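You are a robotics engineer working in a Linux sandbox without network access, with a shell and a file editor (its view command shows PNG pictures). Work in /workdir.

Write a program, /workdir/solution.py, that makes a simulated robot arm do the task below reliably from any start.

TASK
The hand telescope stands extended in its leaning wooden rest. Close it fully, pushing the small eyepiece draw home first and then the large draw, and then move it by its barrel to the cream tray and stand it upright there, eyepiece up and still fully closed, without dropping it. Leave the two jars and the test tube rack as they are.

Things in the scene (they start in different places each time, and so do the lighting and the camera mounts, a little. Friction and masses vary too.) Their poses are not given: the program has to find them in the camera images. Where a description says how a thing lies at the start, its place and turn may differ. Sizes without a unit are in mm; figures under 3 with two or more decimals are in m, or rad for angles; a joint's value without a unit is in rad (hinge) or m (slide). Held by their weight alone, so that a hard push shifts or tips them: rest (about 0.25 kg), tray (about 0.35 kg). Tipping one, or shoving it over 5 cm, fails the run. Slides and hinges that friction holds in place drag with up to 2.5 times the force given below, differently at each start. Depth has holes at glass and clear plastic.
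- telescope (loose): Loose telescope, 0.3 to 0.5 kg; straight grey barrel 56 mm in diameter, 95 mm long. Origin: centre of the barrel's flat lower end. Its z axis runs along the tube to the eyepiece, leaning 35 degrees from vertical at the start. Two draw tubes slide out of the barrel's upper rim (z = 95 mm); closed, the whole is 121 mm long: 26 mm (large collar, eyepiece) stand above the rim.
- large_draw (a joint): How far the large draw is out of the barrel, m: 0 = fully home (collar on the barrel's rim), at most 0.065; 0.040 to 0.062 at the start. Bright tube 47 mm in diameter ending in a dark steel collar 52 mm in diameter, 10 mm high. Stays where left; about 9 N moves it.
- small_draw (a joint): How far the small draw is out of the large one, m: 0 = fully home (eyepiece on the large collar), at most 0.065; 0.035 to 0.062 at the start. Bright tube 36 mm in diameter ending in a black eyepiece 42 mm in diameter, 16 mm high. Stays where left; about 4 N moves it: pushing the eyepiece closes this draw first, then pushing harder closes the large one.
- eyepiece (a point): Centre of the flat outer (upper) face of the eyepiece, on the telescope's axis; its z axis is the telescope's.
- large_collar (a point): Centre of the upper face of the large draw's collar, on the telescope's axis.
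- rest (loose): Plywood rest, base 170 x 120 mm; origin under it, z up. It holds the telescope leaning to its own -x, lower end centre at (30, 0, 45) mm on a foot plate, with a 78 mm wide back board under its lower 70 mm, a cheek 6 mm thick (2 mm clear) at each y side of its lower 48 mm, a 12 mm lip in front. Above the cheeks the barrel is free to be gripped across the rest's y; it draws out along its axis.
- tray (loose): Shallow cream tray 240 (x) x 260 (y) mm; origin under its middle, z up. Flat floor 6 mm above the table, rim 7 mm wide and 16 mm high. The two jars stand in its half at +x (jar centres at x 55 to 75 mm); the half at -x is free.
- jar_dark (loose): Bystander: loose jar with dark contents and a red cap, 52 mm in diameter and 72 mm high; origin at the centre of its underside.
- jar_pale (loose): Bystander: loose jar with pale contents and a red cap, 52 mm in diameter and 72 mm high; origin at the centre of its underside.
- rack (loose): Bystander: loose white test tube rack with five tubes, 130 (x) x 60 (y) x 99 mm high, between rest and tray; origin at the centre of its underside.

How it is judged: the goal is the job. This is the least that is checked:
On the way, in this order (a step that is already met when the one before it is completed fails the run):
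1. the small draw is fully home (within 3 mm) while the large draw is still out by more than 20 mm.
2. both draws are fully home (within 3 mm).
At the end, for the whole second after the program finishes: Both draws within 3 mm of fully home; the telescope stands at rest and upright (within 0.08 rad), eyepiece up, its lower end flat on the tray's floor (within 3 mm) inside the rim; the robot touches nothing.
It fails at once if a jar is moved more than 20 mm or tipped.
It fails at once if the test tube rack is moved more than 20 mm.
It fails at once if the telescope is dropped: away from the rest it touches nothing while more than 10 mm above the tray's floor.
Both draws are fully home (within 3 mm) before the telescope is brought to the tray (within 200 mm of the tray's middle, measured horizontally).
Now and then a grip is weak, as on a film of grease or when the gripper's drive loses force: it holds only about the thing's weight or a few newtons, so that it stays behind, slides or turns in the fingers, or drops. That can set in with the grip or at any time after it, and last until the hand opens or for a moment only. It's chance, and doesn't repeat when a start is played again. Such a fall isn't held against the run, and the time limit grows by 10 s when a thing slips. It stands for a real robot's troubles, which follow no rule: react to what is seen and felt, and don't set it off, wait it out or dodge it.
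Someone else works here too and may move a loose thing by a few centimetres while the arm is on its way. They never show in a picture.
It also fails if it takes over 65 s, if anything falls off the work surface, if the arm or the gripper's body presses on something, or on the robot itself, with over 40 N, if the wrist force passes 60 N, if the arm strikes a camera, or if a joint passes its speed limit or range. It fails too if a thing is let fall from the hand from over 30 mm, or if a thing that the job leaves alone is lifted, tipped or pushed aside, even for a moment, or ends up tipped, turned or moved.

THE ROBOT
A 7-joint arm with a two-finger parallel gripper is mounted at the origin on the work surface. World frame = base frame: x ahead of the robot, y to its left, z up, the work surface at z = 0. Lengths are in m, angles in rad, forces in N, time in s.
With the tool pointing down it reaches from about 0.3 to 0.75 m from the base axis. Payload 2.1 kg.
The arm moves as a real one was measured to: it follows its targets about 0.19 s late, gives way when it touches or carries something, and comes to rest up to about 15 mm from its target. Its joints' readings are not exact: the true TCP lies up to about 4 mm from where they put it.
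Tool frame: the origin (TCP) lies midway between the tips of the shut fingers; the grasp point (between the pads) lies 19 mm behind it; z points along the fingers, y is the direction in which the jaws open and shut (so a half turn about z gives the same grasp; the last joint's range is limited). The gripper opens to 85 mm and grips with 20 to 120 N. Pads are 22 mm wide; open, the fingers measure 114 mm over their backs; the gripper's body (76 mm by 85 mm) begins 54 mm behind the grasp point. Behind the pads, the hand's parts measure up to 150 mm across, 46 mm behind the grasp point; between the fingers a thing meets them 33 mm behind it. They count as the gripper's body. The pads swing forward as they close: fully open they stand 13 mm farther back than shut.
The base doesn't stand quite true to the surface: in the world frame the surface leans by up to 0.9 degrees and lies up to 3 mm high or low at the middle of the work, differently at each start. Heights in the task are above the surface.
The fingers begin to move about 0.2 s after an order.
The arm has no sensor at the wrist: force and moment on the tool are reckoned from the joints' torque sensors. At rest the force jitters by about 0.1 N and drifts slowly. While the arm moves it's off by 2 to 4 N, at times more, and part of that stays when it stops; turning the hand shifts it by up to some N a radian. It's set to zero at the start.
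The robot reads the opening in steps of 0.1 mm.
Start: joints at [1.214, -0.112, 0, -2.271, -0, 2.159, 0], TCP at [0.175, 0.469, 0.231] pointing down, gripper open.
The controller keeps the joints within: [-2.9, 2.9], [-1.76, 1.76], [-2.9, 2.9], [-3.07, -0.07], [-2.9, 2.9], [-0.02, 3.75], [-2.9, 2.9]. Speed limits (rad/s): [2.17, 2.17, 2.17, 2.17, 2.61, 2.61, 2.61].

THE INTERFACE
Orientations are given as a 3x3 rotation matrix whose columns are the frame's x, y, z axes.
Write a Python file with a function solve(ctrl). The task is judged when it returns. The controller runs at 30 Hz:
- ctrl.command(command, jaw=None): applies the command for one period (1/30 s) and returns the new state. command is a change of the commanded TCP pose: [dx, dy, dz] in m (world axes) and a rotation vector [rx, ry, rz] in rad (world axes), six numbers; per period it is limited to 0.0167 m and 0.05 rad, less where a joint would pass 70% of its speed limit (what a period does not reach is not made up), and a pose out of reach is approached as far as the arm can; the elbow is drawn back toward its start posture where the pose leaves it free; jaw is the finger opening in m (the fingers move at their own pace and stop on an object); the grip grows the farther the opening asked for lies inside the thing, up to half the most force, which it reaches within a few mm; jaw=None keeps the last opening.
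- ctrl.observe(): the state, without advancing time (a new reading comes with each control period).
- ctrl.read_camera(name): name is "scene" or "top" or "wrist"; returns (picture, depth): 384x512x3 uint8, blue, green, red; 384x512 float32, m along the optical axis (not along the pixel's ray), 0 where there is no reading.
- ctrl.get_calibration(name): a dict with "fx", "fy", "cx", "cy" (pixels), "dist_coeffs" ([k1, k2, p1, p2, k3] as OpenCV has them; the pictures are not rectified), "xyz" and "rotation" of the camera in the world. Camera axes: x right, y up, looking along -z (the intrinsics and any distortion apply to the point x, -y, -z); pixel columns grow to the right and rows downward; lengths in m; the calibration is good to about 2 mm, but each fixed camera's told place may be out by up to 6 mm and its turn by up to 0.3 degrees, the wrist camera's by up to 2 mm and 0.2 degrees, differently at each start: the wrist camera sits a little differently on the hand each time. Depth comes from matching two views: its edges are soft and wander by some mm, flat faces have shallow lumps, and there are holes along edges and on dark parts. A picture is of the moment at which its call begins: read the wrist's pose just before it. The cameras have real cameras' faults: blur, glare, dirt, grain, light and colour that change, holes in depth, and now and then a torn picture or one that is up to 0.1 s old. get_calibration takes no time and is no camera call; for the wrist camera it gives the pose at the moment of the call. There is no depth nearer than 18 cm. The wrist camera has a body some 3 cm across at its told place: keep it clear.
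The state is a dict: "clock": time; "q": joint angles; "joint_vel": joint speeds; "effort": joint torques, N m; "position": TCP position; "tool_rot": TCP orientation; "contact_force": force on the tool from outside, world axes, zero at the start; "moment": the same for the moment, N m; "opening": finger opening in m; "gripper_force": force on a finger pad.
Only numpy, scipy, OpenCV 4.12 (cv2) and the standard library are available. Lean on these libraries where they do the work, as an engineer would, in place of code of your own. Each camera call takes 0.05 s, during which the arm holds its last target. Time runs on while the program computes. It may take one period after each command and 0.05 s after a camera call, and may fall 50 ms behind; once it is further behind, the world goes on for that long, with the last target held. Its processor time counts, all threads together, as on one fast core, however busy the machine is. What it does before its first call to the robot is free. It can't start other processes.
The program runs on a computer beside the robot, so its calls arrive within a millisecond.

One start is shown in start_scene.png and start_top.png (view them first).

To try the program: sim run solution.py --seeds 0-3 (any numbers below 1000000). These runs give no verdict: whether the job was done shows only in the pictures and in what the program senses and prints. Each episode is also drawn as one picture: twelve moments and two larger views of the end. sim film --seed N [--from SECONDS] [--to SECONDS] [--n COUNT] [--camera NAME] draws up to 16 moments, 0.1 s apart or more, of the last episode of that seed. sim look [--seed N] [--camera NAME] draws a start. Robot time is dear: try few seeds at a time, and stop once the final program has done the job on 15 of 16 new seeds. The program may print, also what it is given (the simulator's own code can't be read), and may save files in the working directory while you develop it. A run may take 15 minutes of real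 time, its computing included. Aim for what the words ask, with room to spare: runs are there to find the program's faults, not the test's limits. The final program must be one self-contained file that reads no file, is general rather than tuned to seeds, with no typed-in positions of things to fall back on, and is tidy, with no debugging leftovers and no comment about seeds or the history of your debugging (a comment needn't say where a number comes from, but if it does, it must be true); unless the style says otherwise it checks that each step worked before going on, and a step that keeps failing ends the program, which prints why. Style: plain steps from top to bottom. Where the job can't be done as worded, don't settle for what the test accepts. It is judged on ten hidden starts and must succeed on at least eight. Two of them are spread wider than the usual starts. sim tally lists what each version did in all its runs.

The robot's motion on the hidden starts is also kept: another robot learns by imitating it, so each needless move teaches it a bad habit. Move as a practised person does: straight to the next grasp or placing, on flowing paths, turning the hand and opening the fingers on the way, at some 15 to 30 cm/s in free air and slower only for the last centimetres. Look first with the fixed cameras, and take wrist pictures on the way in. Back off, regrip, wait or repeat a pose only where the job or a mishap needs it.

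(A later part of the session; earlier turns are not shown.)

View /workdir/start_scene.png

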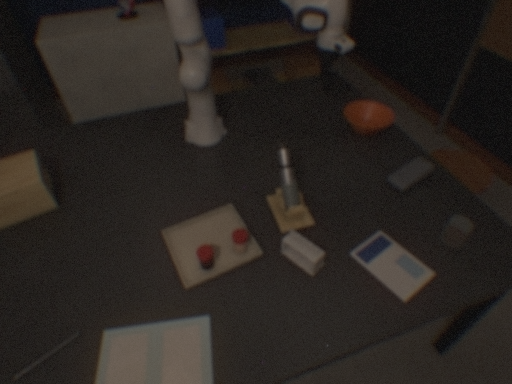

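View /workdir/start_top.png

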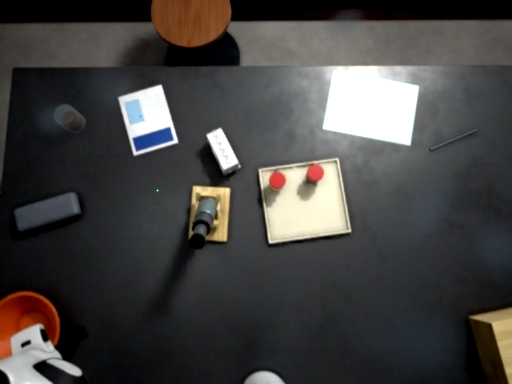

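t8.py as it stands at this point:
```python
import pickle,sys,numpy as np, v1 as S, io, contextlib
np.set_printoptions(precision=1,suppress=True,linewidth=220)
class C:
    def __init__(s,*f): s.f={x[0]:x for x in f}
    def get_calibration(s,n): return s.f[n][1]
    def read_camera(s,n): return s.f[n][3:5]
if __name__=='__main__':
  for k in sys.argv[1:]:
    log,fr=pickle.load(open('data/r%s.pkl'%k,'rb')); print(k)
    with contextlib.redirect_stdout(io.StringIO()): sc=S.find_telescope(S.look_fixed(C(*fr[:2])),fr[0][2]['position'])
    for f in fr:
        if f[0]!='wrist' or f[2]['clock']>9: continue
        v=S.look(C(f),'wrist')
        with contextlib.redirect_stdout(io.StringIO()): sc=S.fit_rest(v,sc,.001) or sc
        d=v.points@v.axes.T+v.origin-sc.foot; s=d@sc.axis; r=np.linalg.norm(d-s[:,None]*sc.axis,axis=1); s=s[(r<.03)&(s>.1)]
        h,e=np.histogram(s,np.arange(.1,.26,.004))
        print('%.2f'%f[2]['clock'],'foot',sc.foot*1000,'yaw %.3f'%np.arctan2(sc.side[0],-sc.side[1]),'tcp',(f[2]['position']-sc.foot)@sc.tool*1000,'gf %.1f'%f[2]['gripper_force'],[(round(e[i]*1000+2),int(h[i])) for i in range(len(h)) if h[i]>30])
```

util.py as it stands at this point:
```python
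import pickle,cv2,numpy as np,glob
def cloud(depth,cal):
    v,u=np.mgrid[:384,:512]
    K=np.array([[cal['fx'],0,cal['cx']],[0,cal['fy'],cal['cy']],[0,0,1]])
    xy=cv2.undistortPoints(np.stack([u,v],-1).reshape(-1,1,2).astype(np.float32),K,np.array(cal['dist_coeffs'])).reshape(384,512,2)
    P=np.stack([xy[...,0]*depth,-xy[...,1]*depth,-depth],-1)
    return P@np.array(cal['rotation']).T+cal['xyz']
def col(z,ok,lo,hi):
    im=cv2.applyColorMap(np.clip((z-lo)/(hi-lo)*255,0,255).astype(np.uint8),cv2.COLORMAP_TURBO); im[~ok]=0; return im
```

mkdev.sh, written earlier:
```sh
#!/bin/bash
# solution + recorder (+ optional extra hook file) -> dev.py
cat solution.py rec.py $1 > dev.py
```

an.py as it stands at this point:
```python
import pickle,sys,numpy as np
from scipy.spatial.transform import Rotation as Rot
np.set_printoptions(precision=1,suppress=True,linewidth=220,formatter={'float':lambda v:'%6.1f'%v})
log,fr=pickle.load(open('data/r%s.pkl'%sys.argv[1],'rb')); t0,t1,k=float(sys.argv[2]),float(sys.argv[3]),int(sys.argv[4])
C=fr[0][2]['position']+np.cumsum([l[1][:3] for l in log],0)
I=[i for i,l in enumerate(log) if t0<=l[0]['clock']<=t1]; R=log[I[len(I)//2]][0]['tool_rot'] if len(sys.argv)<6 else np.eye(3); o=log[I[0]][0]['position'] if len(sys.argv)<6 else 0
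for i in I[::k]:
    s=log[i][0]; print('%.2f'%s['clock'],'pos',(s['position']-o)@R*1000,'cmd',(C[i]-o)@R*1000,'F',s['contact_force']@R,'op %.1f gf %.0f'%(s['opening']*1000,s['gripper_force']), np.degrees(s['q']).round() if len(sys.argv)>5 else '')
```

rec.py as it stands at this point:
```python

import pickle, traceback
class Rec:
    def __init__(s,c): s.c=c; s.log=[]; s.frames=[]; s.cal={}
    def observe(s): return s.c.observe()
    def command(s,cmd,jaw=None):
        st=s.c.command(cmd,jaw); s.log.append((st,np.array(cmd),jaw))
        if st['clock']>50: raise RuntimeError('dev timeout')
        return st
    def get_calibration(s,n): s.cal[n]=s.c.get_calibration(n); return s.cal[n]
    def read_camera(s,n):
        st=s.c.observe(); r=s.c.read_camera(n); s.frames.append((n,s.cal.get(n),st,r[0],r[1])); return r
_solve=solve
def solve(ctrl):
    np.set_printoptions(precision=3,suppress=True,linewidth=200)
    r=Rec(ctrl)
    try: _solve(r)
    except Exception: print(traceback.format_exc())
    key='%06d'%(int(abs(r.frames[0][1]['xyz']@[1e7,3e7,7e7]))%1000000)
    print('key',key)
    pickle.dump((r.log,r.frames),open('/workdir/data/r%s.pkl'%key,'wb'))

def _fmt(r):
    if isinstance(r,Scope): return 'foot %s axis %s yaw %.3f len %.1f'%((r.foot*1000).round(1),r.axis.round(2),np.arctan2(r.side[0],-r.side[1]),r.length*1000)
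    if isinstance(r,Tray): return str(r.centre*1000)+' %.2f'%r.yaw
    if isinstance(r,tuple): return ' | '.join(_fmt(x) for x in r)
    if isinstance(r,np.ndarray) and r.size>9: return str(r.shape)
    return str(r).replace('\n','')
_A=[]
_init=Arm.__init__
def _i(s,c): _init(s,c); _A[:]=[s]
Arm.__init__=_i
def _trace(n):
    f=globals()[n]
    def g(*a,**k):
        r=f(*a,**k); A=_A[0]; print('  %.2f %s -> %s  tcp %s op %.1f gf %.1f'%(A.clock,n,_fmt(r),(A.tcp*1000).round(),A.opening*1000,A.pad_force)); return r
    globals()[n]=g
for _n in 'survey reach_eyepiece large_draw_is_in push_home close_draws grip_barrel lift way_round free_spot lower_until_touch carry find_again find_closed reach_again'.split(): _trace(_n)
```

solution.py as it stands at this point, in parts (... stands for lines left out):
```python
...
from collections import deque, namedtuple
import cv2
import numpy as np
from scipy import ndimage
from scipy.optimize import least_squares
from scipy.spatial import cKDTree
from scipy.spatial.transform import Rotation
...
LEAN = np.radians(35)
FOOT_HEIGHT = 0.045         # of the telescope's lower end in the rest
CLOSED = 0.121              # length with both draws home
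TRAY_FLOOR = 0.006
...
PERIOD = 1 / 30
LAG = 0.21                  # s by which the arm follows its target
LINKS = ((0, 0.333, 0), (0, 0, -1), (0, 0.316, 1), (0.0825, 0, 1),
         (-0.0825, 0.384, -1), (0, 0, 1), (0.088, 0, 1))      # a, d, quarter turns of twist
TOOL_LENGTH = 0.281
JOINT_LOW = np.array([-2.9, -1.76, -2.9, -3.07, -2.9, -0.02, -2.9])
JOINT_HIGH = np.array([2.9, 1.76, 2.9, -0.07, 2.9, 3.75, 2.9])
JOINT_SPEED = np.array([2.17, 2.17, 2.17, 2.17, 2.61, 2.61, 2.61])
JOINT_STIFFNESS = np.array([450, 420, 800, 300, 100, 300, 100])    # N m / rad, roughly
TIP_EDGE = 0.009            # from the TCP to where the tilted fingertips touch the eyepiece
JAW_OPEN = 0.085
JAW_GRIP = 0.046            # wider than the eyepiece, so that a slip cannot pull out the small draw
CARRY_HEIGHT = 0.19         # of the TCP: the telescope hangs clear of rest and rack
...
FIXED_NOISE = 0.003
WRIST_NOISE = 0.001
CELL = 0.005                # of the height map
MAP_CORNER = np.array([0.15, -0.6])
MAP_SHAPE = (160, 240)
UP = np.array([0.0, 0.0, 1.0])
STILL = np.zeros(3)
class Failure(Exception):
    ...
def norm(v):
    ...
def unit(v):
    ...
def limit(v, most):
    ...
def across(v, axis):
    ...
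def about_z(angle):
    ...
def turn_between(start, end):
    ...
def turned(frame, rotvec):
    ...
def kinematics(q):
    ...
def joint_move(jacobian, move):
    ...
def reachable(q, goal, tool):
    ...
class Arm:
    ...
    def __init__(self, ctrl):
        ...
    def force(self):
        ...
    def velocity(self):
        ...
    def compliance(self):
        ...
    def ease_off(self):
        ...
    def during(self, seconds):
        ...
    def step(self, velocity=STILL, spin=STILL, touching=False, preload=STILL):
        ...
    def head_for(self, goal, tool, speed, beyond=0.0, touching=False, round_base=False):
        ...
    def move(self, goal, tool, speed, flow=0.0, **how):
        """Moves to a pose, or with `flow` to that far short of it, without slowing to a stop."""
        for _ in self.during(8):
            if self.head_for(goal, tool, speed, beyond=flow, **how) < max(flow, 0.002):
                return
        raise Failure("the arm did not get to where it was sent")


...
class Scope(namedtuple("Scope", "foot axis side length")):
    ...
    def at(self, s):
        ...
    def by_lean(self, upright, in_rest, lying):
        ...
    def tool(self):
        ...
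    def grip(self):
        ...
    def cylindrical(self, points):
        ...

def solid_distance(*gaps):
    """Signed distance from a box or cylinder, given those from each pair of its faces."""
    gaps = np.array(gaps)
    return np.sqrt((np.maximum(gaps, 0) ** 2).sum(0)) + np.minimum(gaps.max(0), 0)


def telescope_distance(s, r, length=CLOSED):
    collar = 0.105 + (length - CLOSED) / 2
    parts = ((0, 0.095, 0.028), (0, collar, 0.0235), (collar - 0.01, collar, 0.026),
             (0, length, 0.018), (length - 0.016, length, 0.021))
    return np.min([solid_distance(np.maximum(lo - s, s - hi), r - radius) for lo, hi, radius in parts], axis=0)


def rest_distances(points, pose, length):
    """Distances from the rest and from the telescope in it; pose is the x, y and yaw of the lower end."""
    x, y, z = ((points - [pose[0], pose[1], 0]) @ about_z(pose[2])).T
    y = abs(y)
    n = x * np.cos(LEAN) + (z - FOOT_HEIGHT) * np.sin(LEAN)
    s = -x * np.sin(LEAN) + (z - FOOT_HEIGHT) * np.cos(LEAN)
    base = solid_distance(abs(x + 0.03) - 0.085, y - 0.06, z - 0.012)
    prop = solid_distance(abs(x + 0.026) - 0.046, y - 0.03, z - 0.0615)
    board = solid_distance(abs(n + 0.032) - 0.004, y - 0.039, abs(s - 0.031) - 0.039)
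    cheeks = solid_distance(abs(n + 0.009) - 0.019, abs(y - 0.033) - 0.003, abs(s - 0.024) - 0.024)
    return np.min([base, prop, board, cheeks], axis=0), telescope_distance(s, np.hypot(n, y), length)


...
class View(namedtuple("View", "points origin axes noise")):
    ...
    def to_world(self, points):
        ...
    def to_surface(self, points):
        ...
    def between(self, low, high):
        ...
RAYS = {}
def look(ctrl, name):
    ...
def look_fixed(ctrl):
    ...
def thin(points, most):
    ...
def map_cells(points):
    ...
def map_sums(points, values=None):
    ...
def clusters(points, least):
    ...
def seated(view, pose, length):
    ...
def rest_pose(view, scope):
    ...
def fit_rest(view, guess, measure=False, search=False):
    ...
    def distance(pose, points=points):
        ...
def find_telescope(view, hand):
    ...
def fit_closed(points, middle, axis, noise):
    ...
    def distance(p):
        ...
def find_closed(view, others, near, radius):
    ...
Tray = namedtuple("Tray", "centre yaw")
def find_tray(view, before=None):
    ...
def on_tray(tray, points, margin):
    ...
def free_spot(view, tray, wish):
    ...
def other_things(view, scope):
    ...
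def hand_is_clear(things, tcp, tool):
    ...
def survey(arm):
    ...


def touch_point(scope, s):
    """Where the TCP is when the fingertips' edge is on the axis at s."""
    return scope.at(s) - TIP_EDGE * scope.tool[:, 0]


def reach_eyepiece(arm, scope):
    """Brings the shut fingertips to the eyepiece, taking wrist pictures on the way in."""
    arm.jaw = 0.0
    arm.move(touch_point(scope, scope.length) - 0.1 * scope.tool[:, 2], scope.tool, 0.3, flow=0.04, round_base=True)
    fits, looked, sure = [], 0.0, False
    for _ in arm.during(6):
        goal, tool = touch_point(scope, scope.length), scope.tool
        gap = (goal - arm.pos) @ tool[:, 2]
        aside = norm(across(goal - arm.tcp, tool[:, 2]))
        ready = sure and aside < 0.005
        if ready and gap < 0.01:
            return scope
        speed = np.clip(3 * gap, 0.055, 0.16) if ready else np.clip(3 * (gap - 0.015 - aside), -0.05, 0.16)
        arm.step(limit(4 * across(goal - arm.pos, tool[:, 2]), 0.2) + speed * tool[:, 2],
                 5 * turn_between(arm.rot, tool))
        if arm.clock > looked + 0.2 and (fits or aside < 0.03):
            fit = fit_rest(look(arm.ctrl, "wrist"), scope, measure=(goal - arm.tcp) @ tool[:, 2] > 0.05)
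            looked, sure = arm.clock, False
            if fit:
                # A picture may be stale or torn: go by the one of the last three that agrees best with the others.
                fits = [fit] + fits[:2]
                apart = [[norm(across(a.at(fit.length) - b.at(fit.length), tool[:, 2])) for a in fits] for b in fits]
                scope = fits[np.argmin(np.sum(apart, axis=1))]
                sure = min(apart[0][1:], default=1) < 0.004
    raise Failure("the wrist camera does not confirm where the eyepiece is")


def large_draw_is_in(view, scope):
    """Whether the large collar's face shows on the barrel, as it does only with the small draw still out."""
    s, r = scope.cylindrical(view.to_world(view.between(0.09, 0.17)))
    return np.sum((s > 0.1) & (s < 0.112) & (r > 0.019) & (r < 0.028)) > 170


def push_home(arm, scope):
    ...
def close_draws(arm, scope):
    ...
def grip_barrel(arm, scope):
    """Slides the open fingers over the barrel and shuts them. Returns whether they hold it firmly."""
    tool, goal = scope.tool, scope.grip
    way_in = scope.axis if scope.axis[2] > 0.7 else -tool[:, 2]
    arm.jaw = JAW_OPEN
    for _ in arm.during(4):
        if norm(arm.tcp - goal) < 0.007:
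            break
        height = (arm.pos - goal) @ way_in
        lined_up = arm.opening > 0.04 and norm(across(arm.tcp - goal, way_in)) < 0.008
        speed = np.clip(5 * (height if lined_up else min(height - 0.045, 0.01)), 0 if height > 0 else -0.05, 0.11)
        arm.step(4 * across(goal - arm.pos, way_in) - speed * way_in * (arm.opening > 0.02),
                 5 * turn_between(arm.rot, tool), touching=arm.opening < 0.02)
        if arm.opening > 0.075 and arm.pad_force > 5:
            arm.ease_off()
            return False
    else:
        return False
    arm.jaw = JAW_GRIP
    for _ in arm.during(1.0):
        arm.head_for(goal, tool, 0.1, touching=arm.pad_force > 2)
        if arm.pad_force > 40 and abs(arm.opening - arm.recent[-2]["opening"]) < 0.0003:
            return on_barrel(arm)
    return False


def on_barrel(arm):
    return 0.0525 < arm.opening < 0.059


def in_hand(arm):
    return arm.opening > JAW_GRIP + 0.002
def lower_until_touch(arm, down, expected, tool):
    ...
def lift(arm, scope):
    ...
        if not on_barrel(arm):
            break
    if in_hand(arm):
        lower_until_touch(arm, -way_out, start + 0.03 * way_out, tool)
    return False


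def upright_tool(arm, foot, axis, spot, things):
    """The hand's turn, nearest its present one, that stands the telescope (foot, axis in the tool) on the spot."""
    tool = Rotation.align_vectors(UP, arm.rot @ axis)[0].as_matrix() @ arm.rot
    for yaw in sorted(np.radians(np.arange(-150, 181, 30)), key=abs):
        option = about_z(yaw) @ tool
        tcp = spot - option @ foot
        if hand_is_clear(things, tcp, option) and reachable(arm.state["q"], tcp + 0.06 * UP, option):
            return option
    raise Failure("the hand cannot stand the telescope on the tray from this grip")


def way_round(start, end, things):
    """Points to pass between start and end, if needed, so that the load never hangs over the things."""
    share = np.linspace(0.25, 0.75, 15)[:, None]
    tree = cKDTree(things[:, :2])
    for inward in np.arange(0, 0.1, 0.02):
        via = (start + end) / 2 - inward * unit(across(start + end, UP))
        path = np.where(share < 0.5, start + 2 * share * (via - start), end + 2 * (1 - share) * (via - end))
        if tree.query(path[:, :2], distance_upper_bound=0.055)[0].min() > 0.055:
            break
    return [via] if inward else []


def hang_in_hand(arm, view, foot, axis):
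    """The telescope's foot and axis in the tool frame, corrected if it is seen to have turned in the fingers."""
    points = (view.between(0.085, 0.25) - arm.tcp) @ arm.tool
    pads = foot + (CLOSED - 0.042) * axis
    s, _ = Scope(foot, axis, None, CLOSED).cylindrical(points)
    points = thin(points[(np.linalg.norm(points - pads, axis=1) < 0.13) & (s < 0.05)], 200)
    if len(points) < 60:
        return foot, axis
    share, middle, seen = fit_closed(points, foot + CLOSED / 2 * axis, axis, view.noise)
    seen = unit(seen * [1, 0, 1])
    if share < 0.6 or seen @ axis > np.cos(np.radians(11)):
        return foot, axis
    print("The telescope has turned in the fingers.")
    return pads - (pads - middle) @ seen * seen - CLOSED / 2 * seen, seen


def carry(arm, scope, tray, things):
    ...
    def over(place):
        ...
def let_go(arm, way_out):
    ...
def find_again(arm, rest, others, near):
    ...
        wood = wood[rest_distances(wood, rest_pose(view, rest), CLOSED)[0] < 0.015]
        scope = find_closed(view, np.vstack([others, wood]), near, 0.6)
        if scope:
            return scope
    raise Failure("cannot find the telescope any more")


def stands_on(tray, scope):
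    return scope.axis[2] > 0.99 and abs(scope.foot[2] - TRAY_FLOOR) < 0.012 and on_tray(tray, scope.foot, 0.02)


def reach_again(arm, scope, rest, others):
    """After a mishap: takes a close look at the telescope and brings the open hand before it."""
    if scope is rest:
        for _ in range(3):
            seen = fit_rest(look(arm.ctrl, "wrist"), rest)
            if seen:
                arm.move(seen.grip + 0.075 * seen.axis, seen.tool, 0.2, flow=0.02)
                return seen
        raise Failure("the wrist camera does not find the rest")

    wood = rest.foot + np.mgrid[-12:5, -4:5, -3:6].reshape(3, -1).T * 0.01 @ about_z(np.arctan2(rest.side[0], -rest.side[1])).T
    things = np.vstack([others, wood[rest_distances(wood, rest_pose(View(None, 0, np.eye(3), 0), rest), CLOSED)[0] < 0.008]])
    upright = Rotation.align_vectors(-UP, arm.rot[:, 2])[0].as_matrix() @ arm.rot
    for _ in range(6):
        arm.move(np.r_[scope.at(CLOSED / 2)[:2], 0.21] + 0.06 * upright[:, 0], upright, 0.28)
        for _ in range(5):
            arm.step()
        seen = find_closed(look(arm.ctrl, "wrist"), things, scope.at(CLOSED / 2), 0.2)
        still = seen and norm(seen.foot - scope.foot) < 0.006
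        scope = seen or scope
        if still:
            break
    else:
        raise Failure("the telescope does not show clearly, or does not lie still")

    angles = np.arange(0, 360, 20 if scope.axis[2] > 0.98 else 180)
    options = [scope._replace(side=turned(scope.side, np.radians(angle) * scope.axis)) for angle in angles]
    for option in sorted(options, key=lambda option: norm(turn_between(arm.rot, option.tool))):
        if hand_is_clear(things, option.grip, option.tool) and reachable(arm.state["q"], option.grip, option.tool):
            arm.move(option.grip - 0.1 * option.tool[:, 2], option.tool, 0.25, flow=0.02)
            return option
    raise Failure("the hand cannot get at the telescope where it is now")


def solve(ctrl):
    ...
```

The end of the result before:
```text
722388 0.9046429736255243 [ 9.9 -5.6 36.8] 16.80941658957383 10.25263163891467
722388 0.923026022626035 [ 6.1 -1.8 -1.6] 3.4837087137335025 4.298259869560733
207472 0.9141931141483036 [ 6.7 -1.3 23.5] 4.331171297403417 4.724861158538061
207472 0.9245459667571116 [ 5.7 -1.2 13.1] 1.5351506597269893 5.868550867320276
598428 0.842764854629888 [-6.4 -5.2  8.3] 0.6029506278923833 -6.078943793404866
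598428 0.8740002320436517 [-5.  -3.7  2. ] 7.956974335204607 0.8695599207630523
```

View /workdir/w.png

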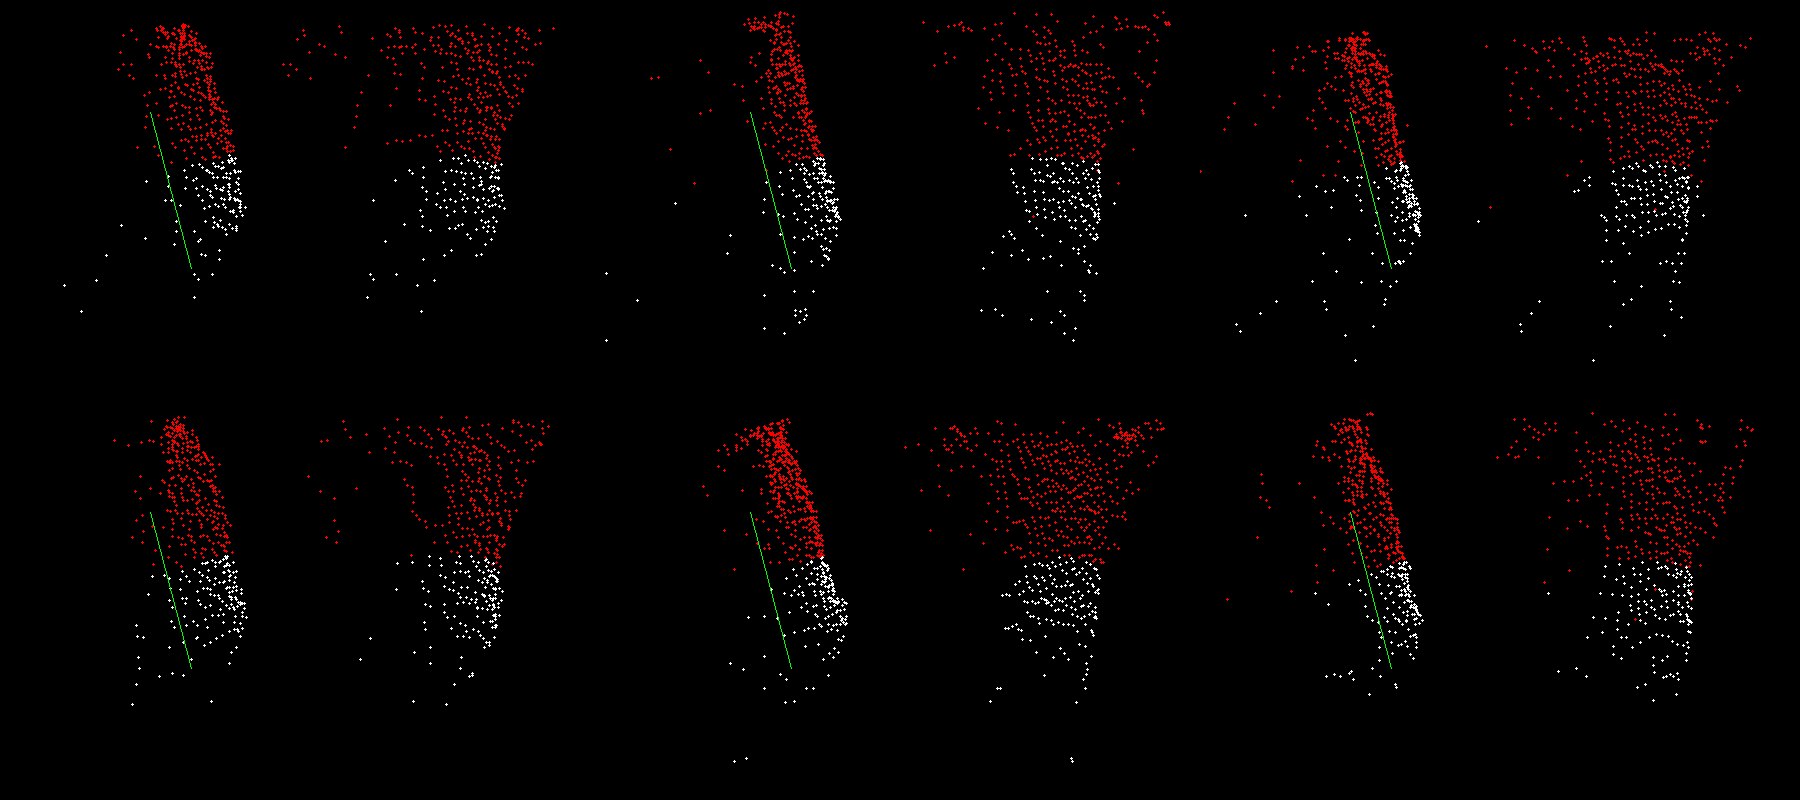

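```bash
cd /workdir; cat > t17.py <<'E'
import pickle,sys,numpy as np, solution as S, cv2
from t8 import C
from util import col
ims=[]
for k in sys.argv[1:]:
    log,fr=pickle.load(open('data/r%s.pkl'%k,'rb'))
    for f in [f for f in fr if f[0]=='wrist' and f[2]['gripper_force']>30][:1]:
        v=S.look(C(f),'wrist'); st=f[2]; axis=np.array([-np.sin(.262),0,-np.cos(.262)]); foot=np.array([0,0,-.019])-.081*axis
        P=(v.to_world(v.between(.03,.3))-st['position'])@st['tool_rot']; P=P[np.linalg.norm(P,axis=1)<.12]
        im=np.zeros((384,512,3),np.uint8)
        for p in P:
            for o,j in((150,0),(380,1)): cv2.circle(im,(int(o+p[j]*2000),int(150+p[2]*2000)),1,(255,255,255),-1)
        cv2.line(im,(int(150+foot[0]*2000),int(150+foot[2]*2000)),(150,112),(0,255,0)); ims.append(np.vstack([f[3],col(f[4],f[4]>0,.15,.4),im])); print(len(P))
cv2.imwrite('w.png',np.hstack(ims))
E
python3 t17.py 722388 207472 598428
```

View /workdir/w.png

```text
39
22
23
```

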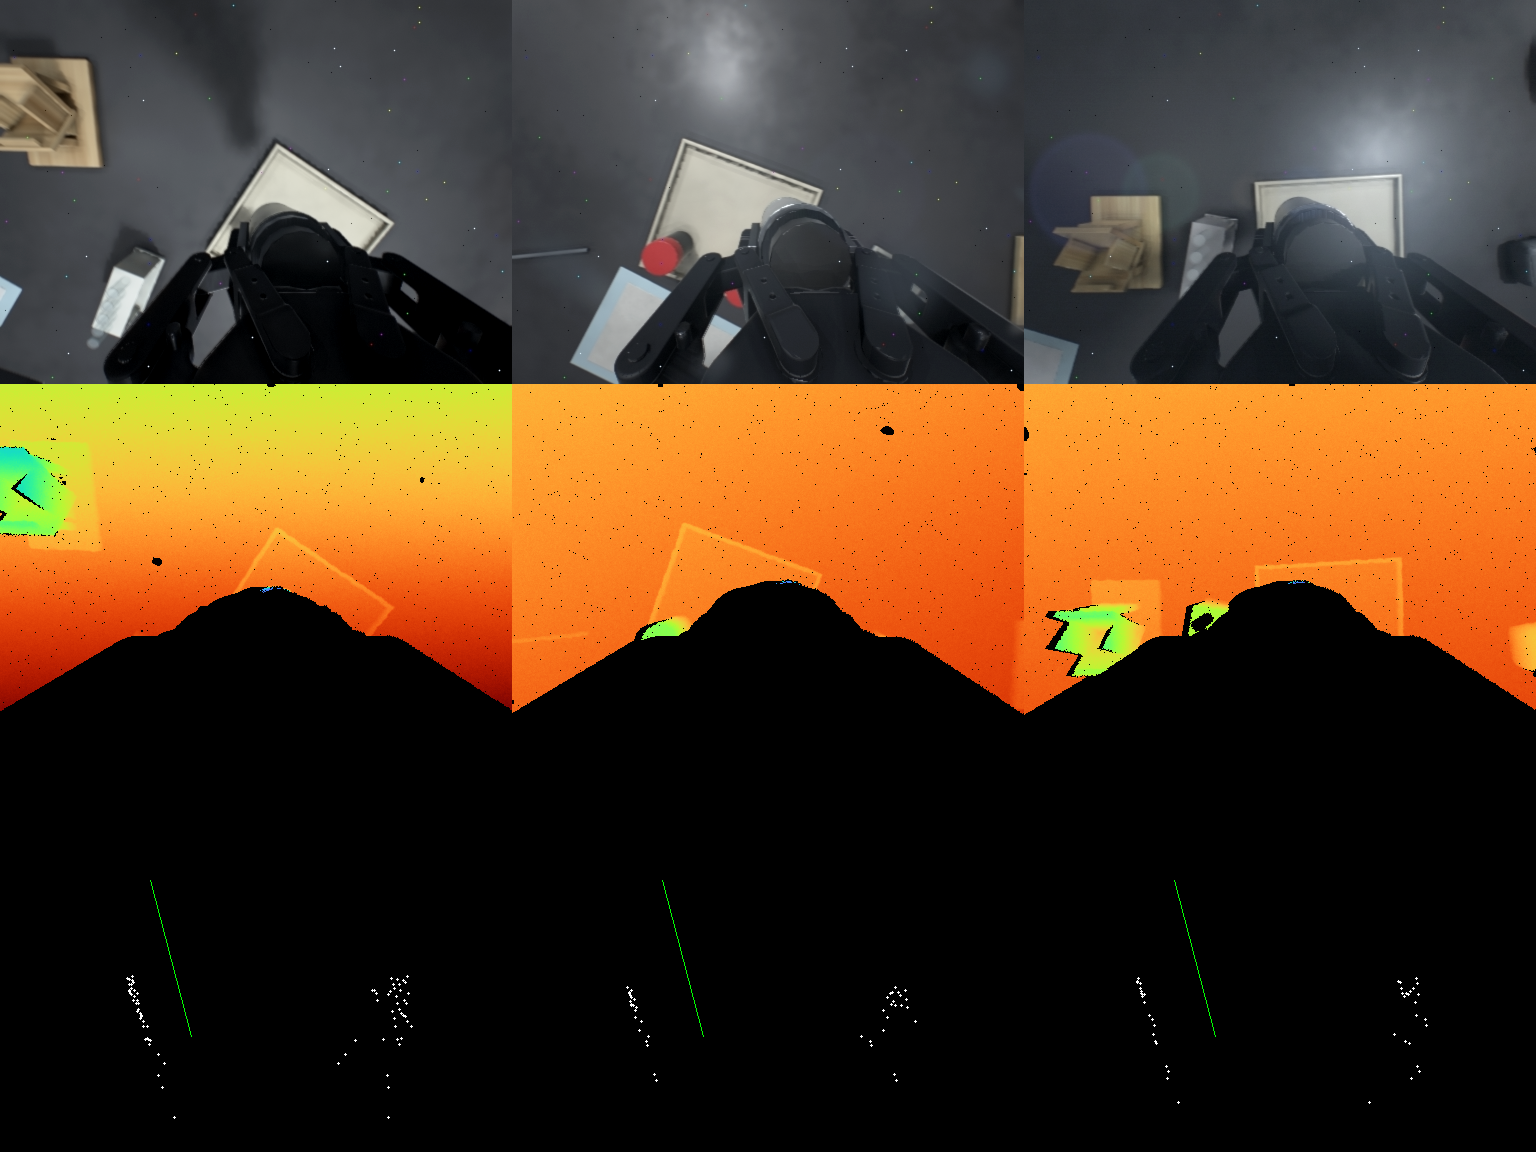

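```bash
cd /workdir; cat > ed2.py <<'E'
s=open('solution.py').read()
def rep(a,b):
    global s
    assert s.count(a)==1,(s.count(a),a); s=s.replace(a,b)
def between(a,b,new):
    global s
    i=s.index(a); j=s.index(b,i) if b else len(s); s=s[:i]+new+s[j:]
between('def telescope_distance','def rest_distances','''def telescope_distance(s, r, length=CLOSED):
    """Between barrel and eyepiece, anything within the collar's radius counts as on the telescope."""
    barrel = solid_distance(abs(s - 0.0475) - 0.0475, r - 0.028)
    draws = solid_distance(np.maximum(0.095 - s, s - length + 0.016), r - 0.026)
    eyepiece = solid_distance(abs(s - length + 0.008) - 0.008, r - 0.021)
    return np.min([barrel, np.maximum(draws, 0), eyepiece], axis=0)


''')
rep("0.8 * dt)","1.1 * dt)")
rep("beyond=flow, **how","beyond=flow / 2, **how")
between('    fits, looked, sure = [], 0.0, False','def large_draw_is_in','''    fits, looked, sure = [], 0.0, False
    for _ in arm.during(6):
        goal, tool = touch_point(scope, scope.length), scope.tool
        ahead = tool[:, 2]
        gap, aside = (goal - arm.pos) @ ahead, norm(across(goal - arm.tcp, ahead))
        ready = sure and aside < 0.005 + gap / 10
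        if ready and gap < 0.01:
            return scope
        speed = np.clip(3 * gap, 0.055, 0.16) if ready else np.clip(4 * (gap - (0.012 if sure else 0.05)), -0.08, 0.16)
        arm.step(limit(4 * across(goal - arm.pos, ahead), 0.2) + speed * ahead, 5 * turn_between(arm.rot, tool))
        if arm.clock < looked + 0.2 or (aside > 0.03 and not fits):
            continue
        looked = arm.clock + 0.05
        in_range = (goal - arm.tcp) @ ahead > 0.042       # nearer, the eyepiece gives no depth
        fit = fit_rest(look(arm.ctrl, "wrist"), scope, measure=in_range)
        if fit and (in_range or eyepieces_apart(fit, scope) > 0.008):
            # A picture may be stale or torn: go by the one of the last three that agrees best with the others.
            fits = [fit] + fits[:2]
            scope = min(fits, key=lambda a: sum(eyepieces_apart(a, b) for b in fits))
            sure = any(eyepieces_apart(fit, other) < 0.004 for other in fits[1:])
    raise Failure("the wrist camera does not confirm where the eyepiece is")


''')
rep('def reach_eyepiece(','''def eyepieces_apart(a, b):
    """How far two findings of the eyepiece differ, across the hand's way in."""
    return round(norm(across(a.at(a.length) - b.at(b.length), a.tool[:, 2] + 0)), 4)


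def reach_eyepiece(''')
rep("return round(norm(across(a.at(a.length) - b.at(b.length), a.tool[:, 2] + 0)), 4)","return norm(across(a.at(a.length) - b.at(b.length), unit(a.tool[:, 2] + b.tool[:, 2])))")
rep('''            return on_barrel(arm)
''','''            return holds_barrel(arm)
''')
between('def on_barrel','def upright_tool','''def holds_barrel(arm):
    return 0.0525 < arm.opening < 0.059 and arm.pad_force > 25


def holds_anything(arm):
    return arm.opening > JAW_GRIP + 0.002


def lower_until_touch(arm, down, expected, tool, doubt):
    """Moves along `down` until the load is borne: with the TCP at `expected`, or up to `doubt` sooner."""
    free = arm.force()
    for _ in arm.during(5):
        left, lead = (expected - arm.tcp) @ down, (arm.pos - arm.tcp) @ down
        rise, speed = -(arm.force() - free) @ down, arm.velocity() @ down
        if speed > 0.025:
            free += 0.2 * (arm.force() - free)
        stalled = speed < 0.012 and lead > 0.01 and rise > (2.5 if left < 0.005 else 7)
        if stalled or rise > 14 or not holds_anything(arm):
            arm.ease_off()
            return
        if lead > 0.06 or left < -0.025:
            break
        speed = np.clip(3 * (left - lead - doubt), 0.04, 0.16)
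        arm.step(limit(4 * across(expected - arm.pos, down), 0.15) + speed * down, 5 * turn_between(arm.rot, tool),
                 touching=left < 0.012 + doubt or rise > 4)
    arm.ease_off()
    raise Failure("the telescope did not touch down where it should")


def at_carry_height(point):
    return np.r_[point[:2], CARRY_HEIGHT]


def lift(arm, scope, toward):
    """Draws the telescope out of the rest, or lifts it. If the grip fails at once, it is put back."""
    way_out = scope.axis if scope.axis[2] > 0.7 else UP
    start, tool = arm.tcp, arm.rot
    out = start + 0.085 * way_out
    for goal in (out, at_carry_height(out + 0.02 * unit(toward - out))):
        for _ in arm.during(3):
            if not holds_barrel(arm):
                if holds_anything(arm):
                    lower_until_touch(arm, -way_out, start, tool, doubt=0.035)
                return False
            if arm.head_for(goal, tool, 0.18, beyond=0.04) < 0.025:
                break
    return True


''')
rep("distance_upper_bound=0.055)[0].min() > 0.055","distance_upper_bound=0.045)[0].min() > 0.045")
between('def hang_in_hand','def stands_on','''def turn_in_fingers(arm, view, pads, axis):
    """The angle about the jaws' line by which the wrist camera shows the barrel to have turned, if it has."""
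    points = (view.to_world(view.between(0.09, CARRY_HEIGHT)) - arm.tcp) @ arm.tool
    points = points[(np.linalg.norm(points - pads, axis=1) < 0.1) & (abs(points[:, 1]) < 0.03)]
    if len(points) < 60:
        return 0.0

    def misfit(angle):
        r = Scope(pads, turned(axis, [0, angle, 0]), None, CLOSED).cylindrical(points)[1]
        return np.median(abs(r - 0.028))

    angle = min(np.radians(np.arange(-50, 51, 2)), key=misfit)
    return angle if abs(angle) > np.radians(5) and misfit(angle) < 0.004 else 0.0


def carry(arm, scope, tray, things):
    """Carries the gripped telescope to the tray and sets it down, unless it is lost. Returns the tray as last seen."""
    foot, axis = (scope.foot - arm.tcp) @ arm.tool * [1, 0, 1], unit(scope.axis @ arm.tool * [1, 0, 1])
    spot = tray.centre + about_z(tray.yaw) @ [-0.05, 0.025 * np.sign(arm.tcp[1] - tray.centre[1]), 0]
    if not lift(arm, scope, spot):
        return tray
    tool = upright_tool(arm, foot, axis, spot, things)

    def fly(goal, within, beyond):
        for _ in arm.during(8):
            near = arm.head_for(at_carry_height(goal), tool, 0.26, beyond) < within
            if not holds_anything(arm) or (near and (beyond or norm(turn_between(arm.rot, tool)) < 0.3)):
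                break
        return holds_anything(arm)

    via = way_round(at_carry_height(arm.pos), at_carry_height(spot), things)
    if not (all(fly(point, 0.06, 0.2) for point in via) and fly(spot - tool @ foot, 0.15, 0)):
        return tray

    # On the way in: how the telescope hangs and how high the surface lies, then where the tray is now.
    view = look(arm.ctrl, "wrist")
    floor = view.to_world(spot)[2]
    pads = foot + 0.08 * axis
    angle = turn_in_fingers(arm, view, pads, axis)
    if angle:
        print(f"The telescope has turned {np.degrees(angle):.0f} degrees in the fingers.")
        axis = turned(axis, [0, angle, 0])
        foot = pads - 0.08 * axis
        tool = upright_tool(arm, foot, axis, spot, things)
    if not fly(spot - tool @ foot, 0.05, 0):
        return tray
    view = look(arm.ctrl, "scene")
    tray = find_tray(view, tray) or tray
    tcp = np.r_[free_spot(view, tray, spot)[:2], floor] - tool @ foot

    arm.move(tcp + 0.09 * UP, tool, 0.2, flow=0.04)
    lower_until_touch(arm, -UP, tcp, tool, doubt=0.0 if holds_barrel(arm) and not angle else 0.04)
    return tray


def let_go(arm, rest):
    """Opens the fingers and draws them off the telescope."""
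    arm.jaw = JAW_OPEN
    for _ in arm.during(1.0):
        arm.step(touching=True)
        if arm.opening > 0.062:
            break
    if norm(arm.tcp - rest.grip) < 0.08:
        arm.move(rest.grip + 0.09 * rest.axis, arm.rot, 0.2)
    else:
        arm.move(arm.pos + np.clip(CARRY_HEIGHT - arm.pos[2], 0, 0.095) * UP, arm.rot, 0.2)


def find_again(arm, rest, others):
    """Where the telescope is now (in the rest, standing or lying), and the points of all else around it."""
    for _ in range(4):
        view = look_fixed(arm.ctrl)
        points = view.between(0.02, 0.16)
        from_rest, from_telescope = rest_distances(points, rest_pose(view, rest), CLOSED)
        if np.sum((abs(from_telescope) < 0.008) & (points[:, 2] > 0.11)) > 80:
            return rest, others
        things = np.vstack([others, points[from_rest < 0.015]])
        scope = find_closed(view, things, arm.tcp, 0.6)
        if scope:
            return scope, things
    raise Failure("cannot find the telescope any more")


''')
between('def reach_again',None,'''def reach_rest_again(arm, rest):
    """Brings the open hand before the telescope that stayed in the rest, and takes a close look."""
    arm.move(rest.grip + 0.09 * rest.axis, rest.tool, 0.25)
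    for _ in range(3):
        for _ in range(4):
            arm.step()
        seen = fit_rest(look(arm.ctrl, "wrist"), rest)
        if seen:
            return seen
    raise Failure("the wrist camera does not find the rest again")


def reach_fallen(arm, scope, things):
    """Takes a close look at the telescope that fell, and brings the open hand before it."""
    down = Rotation.align_vectors(-UP, arm.rot[:, 2])[0].as_matrix() @ arm.rot
    for _ in range(8):
        middle = scope.at(CLOSED / 2)
        arm.move(at_carry_height(middle) + 0.06 * down[:, 0] + 0.02 * UP, down, 0.28, flow=0.02)
        for _ in range(8):
            arm.step()
        seen = find_closed(look(arm.ctrl, "wrist"), things, middle, 0.2)
        still = seen and norm(seen.foot - scope.foot) < 0.008
        scope = seen or scope
        if still:
            break
    else:
        raise Failure("the telescope does not show clearly, or does not lie still")

    angles = np.radians(np.arange(0, 360, 20 if scope.axis[2] > 0.98 else 180))
    options = [scope._replace(side=turned(scope.side, angle * scope.axis)) for angle in angles]
    for option in sorted(options, key=lambda option: norm(turn_between(arm.rot, option.tool))):
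        if hand_is_clear(things, option.grip, option.tool) and reachable(arm.state["q"], option.grip, option.tool):
            arm.move(option.grip - 0.1 * option.tool[:, 2], option.tool, 0.25, flow=0.02)
            return option
    raise Failure("the hand cannot get at the telescope where it is now")


def solve(ctrl):
    arm = Arm(ctrl)
    try:
        # 1. Find the telescope, the tray and the bystanders.
        scope, tray, others = survey(arm)

        # 2. Push the eyepiece: the small draw goes home, then the large one.
        rest = scope = close_draws(arm, scope)

        for _ in range(4):
            # 3. Grip the barrel, carry the telescope to the tray and set it down.
            if grip_barrel(arm, scope):
                tray = carry(arm, scope, tray, others)

            # 4. Let go and see that it stands there.
            let_go(arm, rest)
            scope, things = find_again(arm, rest, others)
            if stands_on(tray, scope):
                print("The telescope stands closed on the tray.")
                return

            # 5. If it slipped on the way, go to where it is now and start again from step 3.
            print("The telescope is not standing on the tray; gripping it again.")
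            if scope is rest:
                rest = scope = reach_rest_again(arm, rest)
            else:
                scope = reach_fallen(arm, scope, things)
        raise Failure("the telescope keeps slipping")
    except Failure as reason:
        print("Stopped:", reason)
''')
open('solution.py','w').write(s)
E
python3 ed2.py; sed -i "s/find_closed reach_again'/find_closed reach_fallen reach_rest_again turn_in_fingers'/; s/ lift way_round free_spot / lift way_round /" rec.py; ./mkdev.sh; sim run dev.py --seeds 0,3,5,12,13,14,15,16 | grep -v 'picture\|find_closed'
```

```text
seed 0: ran (13.3 s)
  peaks (forces smoothed over 0.04 s; joint_speed as a share of its limit): {'wrist_N': 16.66, 'joint_speed': 0.55}
  printed:
      0.00 survey -> foot [663.1 171.7  45. ] axis [-0.37  0.43  0.82] yaw -0.860 len 223.9 | [ 662.5 -207.5    6. ] 0.07 | (2263, 3)  tcp [174. 468. 229.] op 85.4 gf 0.0
      2.85 reach_eyepiece -> foot [667.3 167.9  53.7] axis [-0.39  0.43  0.81] yaw -0.844 len 228.8  tcp [569. 281. 260.] op 0.0 gf 0.0
      4.57 large_draw_is_in -> False  tcp [599. 237. 172.] op 0.0 gf 4.8
      5.35 push_home -> True  tcp [611. 225. 148.] op 0.0 gf 6.6
      5.48 close_draws -> foot [663.9 168.9  52.3] axis [-0.39  0.43  0.82] yaw -0.855 len 121.0  tcp [612. 226. 149.] op 0.0 gf 0.0
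      7.03 grip_barrel -> True  tcp [639. 201. 101.] op 54.6 gf 64.6
      7.57 lift -> True  tcp [631. 222. 122.] op 54.6 gf 64.5
      7.57 way_round -> [array([0.53 , 0.019, 0.19 ])]  tcp [631. 222. 122.] op 54.6 gf 64.5
      8.80 turn_in_fingers -> 0.0  tcp [544.  -1. 192.] op 54.6 gf 64.5
      10.80 lower_until_touch -> None  tcp [ 614. -179.   71.] op 54.6 gf 65.1
      10.80 carry -> [ 657.5 -207.5    6. ] 0.07  tcp [ 614. -179.   71.] op 54.6 gf 65.1
      11.90 find_again -> foot [ 616.1 -172.8    4.4] axis [0. 0. 1.] yaw 3.142 len 121.0 | (4012, 3)  tcp [ 617. -180.  170.] op 84.9 gf 0.0
    The telescope stands closed on the tray.
    key 997930
seed 3: ran (13.67 s)
  peaks (forces smoothed over 0.04 s; joint_speed as a share of its limit): {'wrist_N': 19.7, 'joint_speed': 0.45}
  printed:
      0.00 survey -> foot [ 487.3 -187.2   45. ] axis [-0.53 -0.22  0.82] yaw 0.393 len 211.1 | [487.5 252.5   6. ] -0.14 | (2228, 3)  tcp [174. 468. 229.] op 85.4 gf 0.0
      3.70 reach_eyepiece -> foot [ 487.2 -191.3   38.8] axis [-0.54 -0.22  0.81] yaw 0.399 len 212.8  tcp [ 361. -243.  223.] op 0.0 gf 0.0
      5.07 large_draw_is_in -> False  tcp [ 397. -227.  156.] op -0.0 gf 5.8
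      5.72 push_home -> True  tcp [ 414. -220.  133.] op -0.0 gf 7.9
      5.85 close_draws -> foot [ 488.6 -189.7   40.2] axis [-0.54 -0.23  0.81] yaw 0.399 len 121.0  tcp [ 413. -223.  134.] op 0.0 gf 0.0
      7.40 grip_barrel -> True  tcp [ 453. -208.   83.] op 54.8 gf 64.5
      8.00 lift -> True  tcp [ 425. -231.  123.] op 54.8 gf 64.4
      8.00 way_round -> []  tcp [ 425. -231.  123.] op 54.8 gf 64.4
      9.27 turn_in_fingers -> 0.0  tcp [414.  38. 189.] op 54.8 gf 64.4
      11.17 lower_until_touch -> None  tcp [428. 232.  63.] op 54.8 gf 65.1
      11.17 carry -> [482.5 257.5   6. ] -0.14  tcp [428. 232.  63.] op 54.8 gf 65.1
      12.27 find_again -> foot [430.9 235.8   6.3] axis [0. 0. 1.] yaw 3.142 len 121.0 | (3886, 3)  tcp [432. 233. 161.] op 84.9 gf 0.0
    The telescope stands closed on the tray.
    key 722388
seed 5: ran (13.68 s)
  peaks (forces smoothed over 0.04 s; joint_speed as a share of its limit): {'wrist_N': 20.08, 'joint_speed': 0.4}
  printed:
      0.00 survey -> foot [ 503.7 -308.2   45. ] axis [-0.45  0.36  0.82] yaw -0.677 len 217.4 | [482.5 147.5   6. ] -0.21 | (2305, 3)  tcp [174. 468. 229.] op 85.4 gf 0.0
      3.85 reach_eyepiece -> foot [ 505.4 -309.7   41.3] axis [-0.45  0.35  0.82] yaw -0.681 len 217.7  tcp [ 397. -226.  234.] op 0.0 gf 0.0
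      5.32 large_draw_is_in -> False  tcp [ 431. -249.  160.] op -0.0 gf 5.8
      5.97 push_home -> True  tcp [ 445. -260.  137.] op -0.0 gf 8.6
      6.10 close_draws -> foot [ 505.9 -306.5   39.9] axis [-0.45  0.35  0.82] yaw -0.672 len 121.0  tcp [ 446. -260.  138.] op 0.0 gf 0.0
      7.65 grip_barrel -> True  tcp [ 479. -285.   84.] op 54.8 gf 65.1
      8.25 lift -> True  tcp [ 460. -267.  127.] op 54.8 gf 65.2
      8.25 way_round -> []  tcp [ 460. -267.  127.] op 54.8 gf 65.2
      9.22 turn_in_fingers -> 0.0  tcp [426. -55. 192.] op 54.8 gf 65.2
      11.18 lower_until_touch -> None  tcp [427. 137.  62.] op 54.8 gf 66.0
      11.18 carry -> [482.5 147.5   6. ] -0.21  tcp [427. 137.  62.] op 54.8 gf 66.0
      12.28 find_again -> foot [424.6 136.2   5. ] axis [0. 0. 1.] yaw 3.142 len 121.0 | (4183, 3)  tcp [432. 141. 160.] op 84.9 gf 0.0
    The telescope stands closed on the tray.
    key 022763
seed 12: ran (13.97 s)
  peaks (forces smoothed over 0.04 s; joint_speed as a share of its limit): {'wrist_N': 18.03, 'joint_speed': 0.44}
  printed:
      0.00 survey -> foot [ 677.  -206.2   45. ] axis [-0.57  0.01  0.82] yaw -0.022 len 238.5 | [497.5 177.5   6. ] -0.14 | (2026, 3)  tcp [174. 468. 229.] op 85.4 gf 0.0
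      3.73 reach_eyepiece -> foot [ 675.5 -209.4   50.2] axis [-0.58  0.01  0.81] yaw -0.004 len 241.2  tcp [ 523. -207.  259.] op 0.0 gf 0.0
      5.53 large_draw_is_in -> False  tcp [ 577. -205.  168.] op -0.0 gf 4.8
      6.22 push_home -> True  tcp [ 595. -206.  144.] op -0.0 gf 6.7
      6.35 close_draws -> foot [ 675.5 -209.    50.4] axis [-0.58  0.01  0.81] yaw -0.007 len 121.0  tcp [ 596. -208.  145.] op 0.0 gf 0.0
      7.90 grip_barrel -> True  tcp [ 639. -209.   96.] op 54.7 gf 64.3
      8.47 lift -> True  tcp [ 618. -213.  131.] op 54.7 gf 64.5
      8.47 way_round -> [array([ 0.457, -0.017,  0.19 ])]  tcp [ 618. -213.  131.] op 54.7 gf 64.5
      9.57 turn_in_fingers -> 0.0  tcp [478. -24. 190.] op 54.7 gf 64.5
      11.47 lower_until_touch -> None  tcp [443. 160.  64.] op 54.7 gf 65.2
      11.47 carry -> [492.5 172.5   6. ] -0.14  tcp [443. 160.  64.] op 54.7 gf 65.2
      12.57 find_again -> foot [444.  160.6   5.2] axis [0. 0. 1.] yaw 3.142 len 121.0 | (3995, 3)  tcp [447. 161. 161.] op 84.9 gf 0.0
    The telescope stands closed on the tray.
    key 801489
seed 13: ran (13.07 s)
  peaks (forces smoothed over 0.04 s; joint_speed as a share of its limit): {'wrist_N': 21.35, 'joint_speed': 0.38}
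  printed:
      0.00 survey -> foot [ 610.2 -108.6   45. ] axis [-0.54  0.19  0.82] yaw -0.337 len 230.2 | [547.5 267.5   6. ] -0.21 | (2141, 3)  tcp [174. 468. 229.] op 85.4 gf 0.0
      3.08 reach_eyepiece -> foot [ 611.  -114.5   49.4] axis [-0.54  0.19  0.82] yaw -0.356 len 231.6  tcp [474. -66. 256.] op 0.0 gf 0.0
      4.80 large_draw_is_in -> False  tcp [522. -84. 168.] op -0.0 gf 5.8
      5.55 push_home -> True  tcp [539. -90. 143.] op -0.0 gf 9.7
      5.68 close_draws -> foot [ 610.4 -111.7   47.2] axis [-0.54  0.19  0.82] yaw -0.345 len 121.0  tcp [539. -90. 144.] op -0.0 gf 0.6
      7.23 grip_barrel -> True  tcp [ 578. -100.   92.] op 54.7 gf 64.3
      7.80 lift -> True  tcp [558. -91. 127.] op 54.7 gf 64.6
      7.80 way_round -> []  tcp [558. -91. 127.] op 54.7 gf 64.6
      8.57 turn_in_fingers -> 0.0  tcp [498.  63. 199.] op 54.7 gf 64.5
      10.57 lower_until_touch -> None  tcp [489. 255.  67.] op 54.7 gf 65.0
      10.57 carry -> [537.5 272.5   6. ] -0.21  tcp [489. 255.  67.] op 54.7 gf 65.0
      11.67 find_again -> foot [485.4 257.    5. ] axis [0. 0. 1.] yaw 3.142 len 121.0 | (3858, 3)  tcp [493. 255. 165.] op 84.9 gf 0.0
    The telescope stands closed on the tray.
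    key 538392
seed 14: ran (15.1 s)
  peaks (forces smoothed over 0.04 s; joint_speed as a share of its limit): {'wrist_N': 19.02, 'joint_speed': 0.37}
  printed:
      0.00 survey -> foot [ 539.5 -325.2   45. ] axis [-0.51 -0.27  0.82] yaw 0.485 len 215.5 | [522.5 312.5   6. ] 0.07 | (2131, 3)  tcp [174. 468. 229.] op 85.4 gf 0.0
      4.30 reach_eyepiece -> foot [ 534.5 -334.9   39.1] axis [-0.5  -0.25  0.83] yaw 0.469 len 219.7  tcp [ 411. -398.  234.] op 0.0 gf 0.0
      5.90 large_draw_is_in -> False  tcp [ 452. -376.  159.] op -0.0 gf 5.9
      6.45 push_home -> True  tcp [ 465. -370.  139.] op -0.0 gf 7.3
      6.58 close_draws -> foot [ 540.5 -334.    45.9] axis [-0.51 -0.25  0.82] yaw 0.470 len 121.0  tcp [ 464. -371.  140.] op 0.0 gf 0.0
      8.13 grip_barrel -> True  tcp [ 507. -354.   93.] op 54.7 gf 64.5
      8.70 lift -> True  tcp [ 488. -376.  124.] op 54.7 gf 64.7
      8.70 way_round -> []  tcp [ 488. -376.  124.] op 54.7 gf 64.7
      10.70 turn_in_fingers -> 0.0  tcp [463.  90. 194.] op 54.7 gf 64.5
      12.60 lower_until_touch -> None  tcp [475. 282.  65.] op 54.7 gf 65.3
      12.60 carry -> [522.5 312.5   6. ] 0.07  tcp [475. 282.  65.] op 54.7 gf 65.3
      13.70 find_again -> foot [476.6 289.7   6.9] axis [0. 0. 1.] yaw 3.142 len 121.0 | (4067, 3)  tcp [478. 283. 163.] op 84.9 gf 0.0
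    The telescope stands closed on the tray.
    key 936282
seed 15: ran (12.73 s)
  peaks (forces smoothed over 0.04 s; joint_speed as a share of its limit): {'wrist_N': 17.67, 'joint_speed': 0.44}
  printed:
      0.00 survey -> foot [647.3 184.5  45. ] axis [-0.55  0.17  0.82] yaw -0.296 len 229.0 | [ 527.5 -212.5    6. ] -0.07 | (2305, 3)  tcp [174. 468. 229.] op 85.4 gf 0.0
      2.53 reach_eyepiece -> foot [652.  175.   49.1] axis [-0.56  0.18  0.81] yaw -0.337 len 232.5  tcp [513. 225. 251.] op 0.0 gf 0.0
      4.27 large_draw_is_in -> False  tcp [558. 205. 167.] op -0.0 gf 5.8
      4.95 push_home -> True  tcp [576. 200. 142.] op -0.0 gf 7.0
      5.08 close_draws -> foot [650.  177.7  47.1] axis [-0.56  0.17  0.81] yaw -0.325 len 121.0  tcp [577. 201. 143.] op 0.0 gf 0.0
      6.63 grip_barrel -> True  tcp [615. 191.  93.] op 54.7 gf 65.2
      7.20 lift -> True  tcp [597. 202. 125.] op 54.7 gf 65.2
      7.20 way_round -> []  tcp [597. 202. 125.] op 54.7 gf 65.2
      8.23 turn_in_fingers -> 0.0  tcp [510.  -4. 190.] op 54.7 gf 65.1
      10.23 lower_until_touch -> None  tcp [ 478. -182.   61.] op 54.7 gf 66.0
      10.23 carry -> [ 527.5 -207.5    6. ] -0.07  tcp [ 478. -182.   61.] op 54.7 gf 66.0
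      11.33 find_again -> foot [ 478.2 -175.4    2.6] axis [0. 0. 1.] yaw 3.142 len 121.0 | (4052, 3)  tcp [ 482. -182.  160.] op 84.9 gf 0.0
    The telescope stands closed on the tray.
    key 611576
seed 16: ran (13.8 s)
  peaks (forces smoothed over 0.04 s; joint_speed as a share of its limit): {'wrist_N': 17.92, 'joint_speed': 0.35}
  printed:
      0.00 survey -> foot [ 607.4 -215.3   45. ] axis [-0.57  0.02  0.82] yaw -0.043 len 219.7 | [487.5 282.5   6. ] 0.14 | (2317, 3)  tcp [174. 468. 229.] op 85.4 gf 0.0
      3.67 reach_eyepiece -> foot [ 606.7 -220.3   51.2] axis [-0.57  0.03  0.82] yaw -0.046 len 220.4  tcp [ 469. -214.  245.] op 0.0 gf 0.0
      5.17 large_draw_is_in -> False  tcp [ 510. -213.  170.] op -0.0 gf 5.8
      5.85 push_home -> True  tcp [ 529. -215.  146.] op -0.0 gf 7.6
      5.98 close_draws -> foot [ 607.1 -218.5   51.1] axis [-0.57  0.03  0.82] yaw -0.039 len 121.0  tcp [ 529. -217.  147.] op -0.0 gf 0.0
      7.53 grip_barrel -> True  tcp [ 571. -218.   97.] op 54.7 gf 64.5
      8.07 lift -> True  tcp [ 555. -220.  126.] op 54.7 gf 64.7
      8.07 way_round -> []  tcp [ 555. -220.  126.] op 54.7 gf 64.7
      9.37 turn_in_fingers -> 0.0  tcp [472.  58. 189.] op 54.7 gf 64.6
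      11.30 lower_until_touch -> None  tcp [441. 252.  66.] op 54.8 gf 65.3
      11.30 carry -> [487.5 292.5   6. ] 0.14  tcp [441. 252.  66.] op 54.8 gf 65.3
      12.40 find_again -> foot [443.  256.8   4.4] axis [0. 0. 1.] yaw 3.142 len 121.0 | (4182, 3)  tcp [445. 254. 164.] op 84.9 gf 0.0
    The telescope stands closed on the tray.
    key 852740
8 run
```

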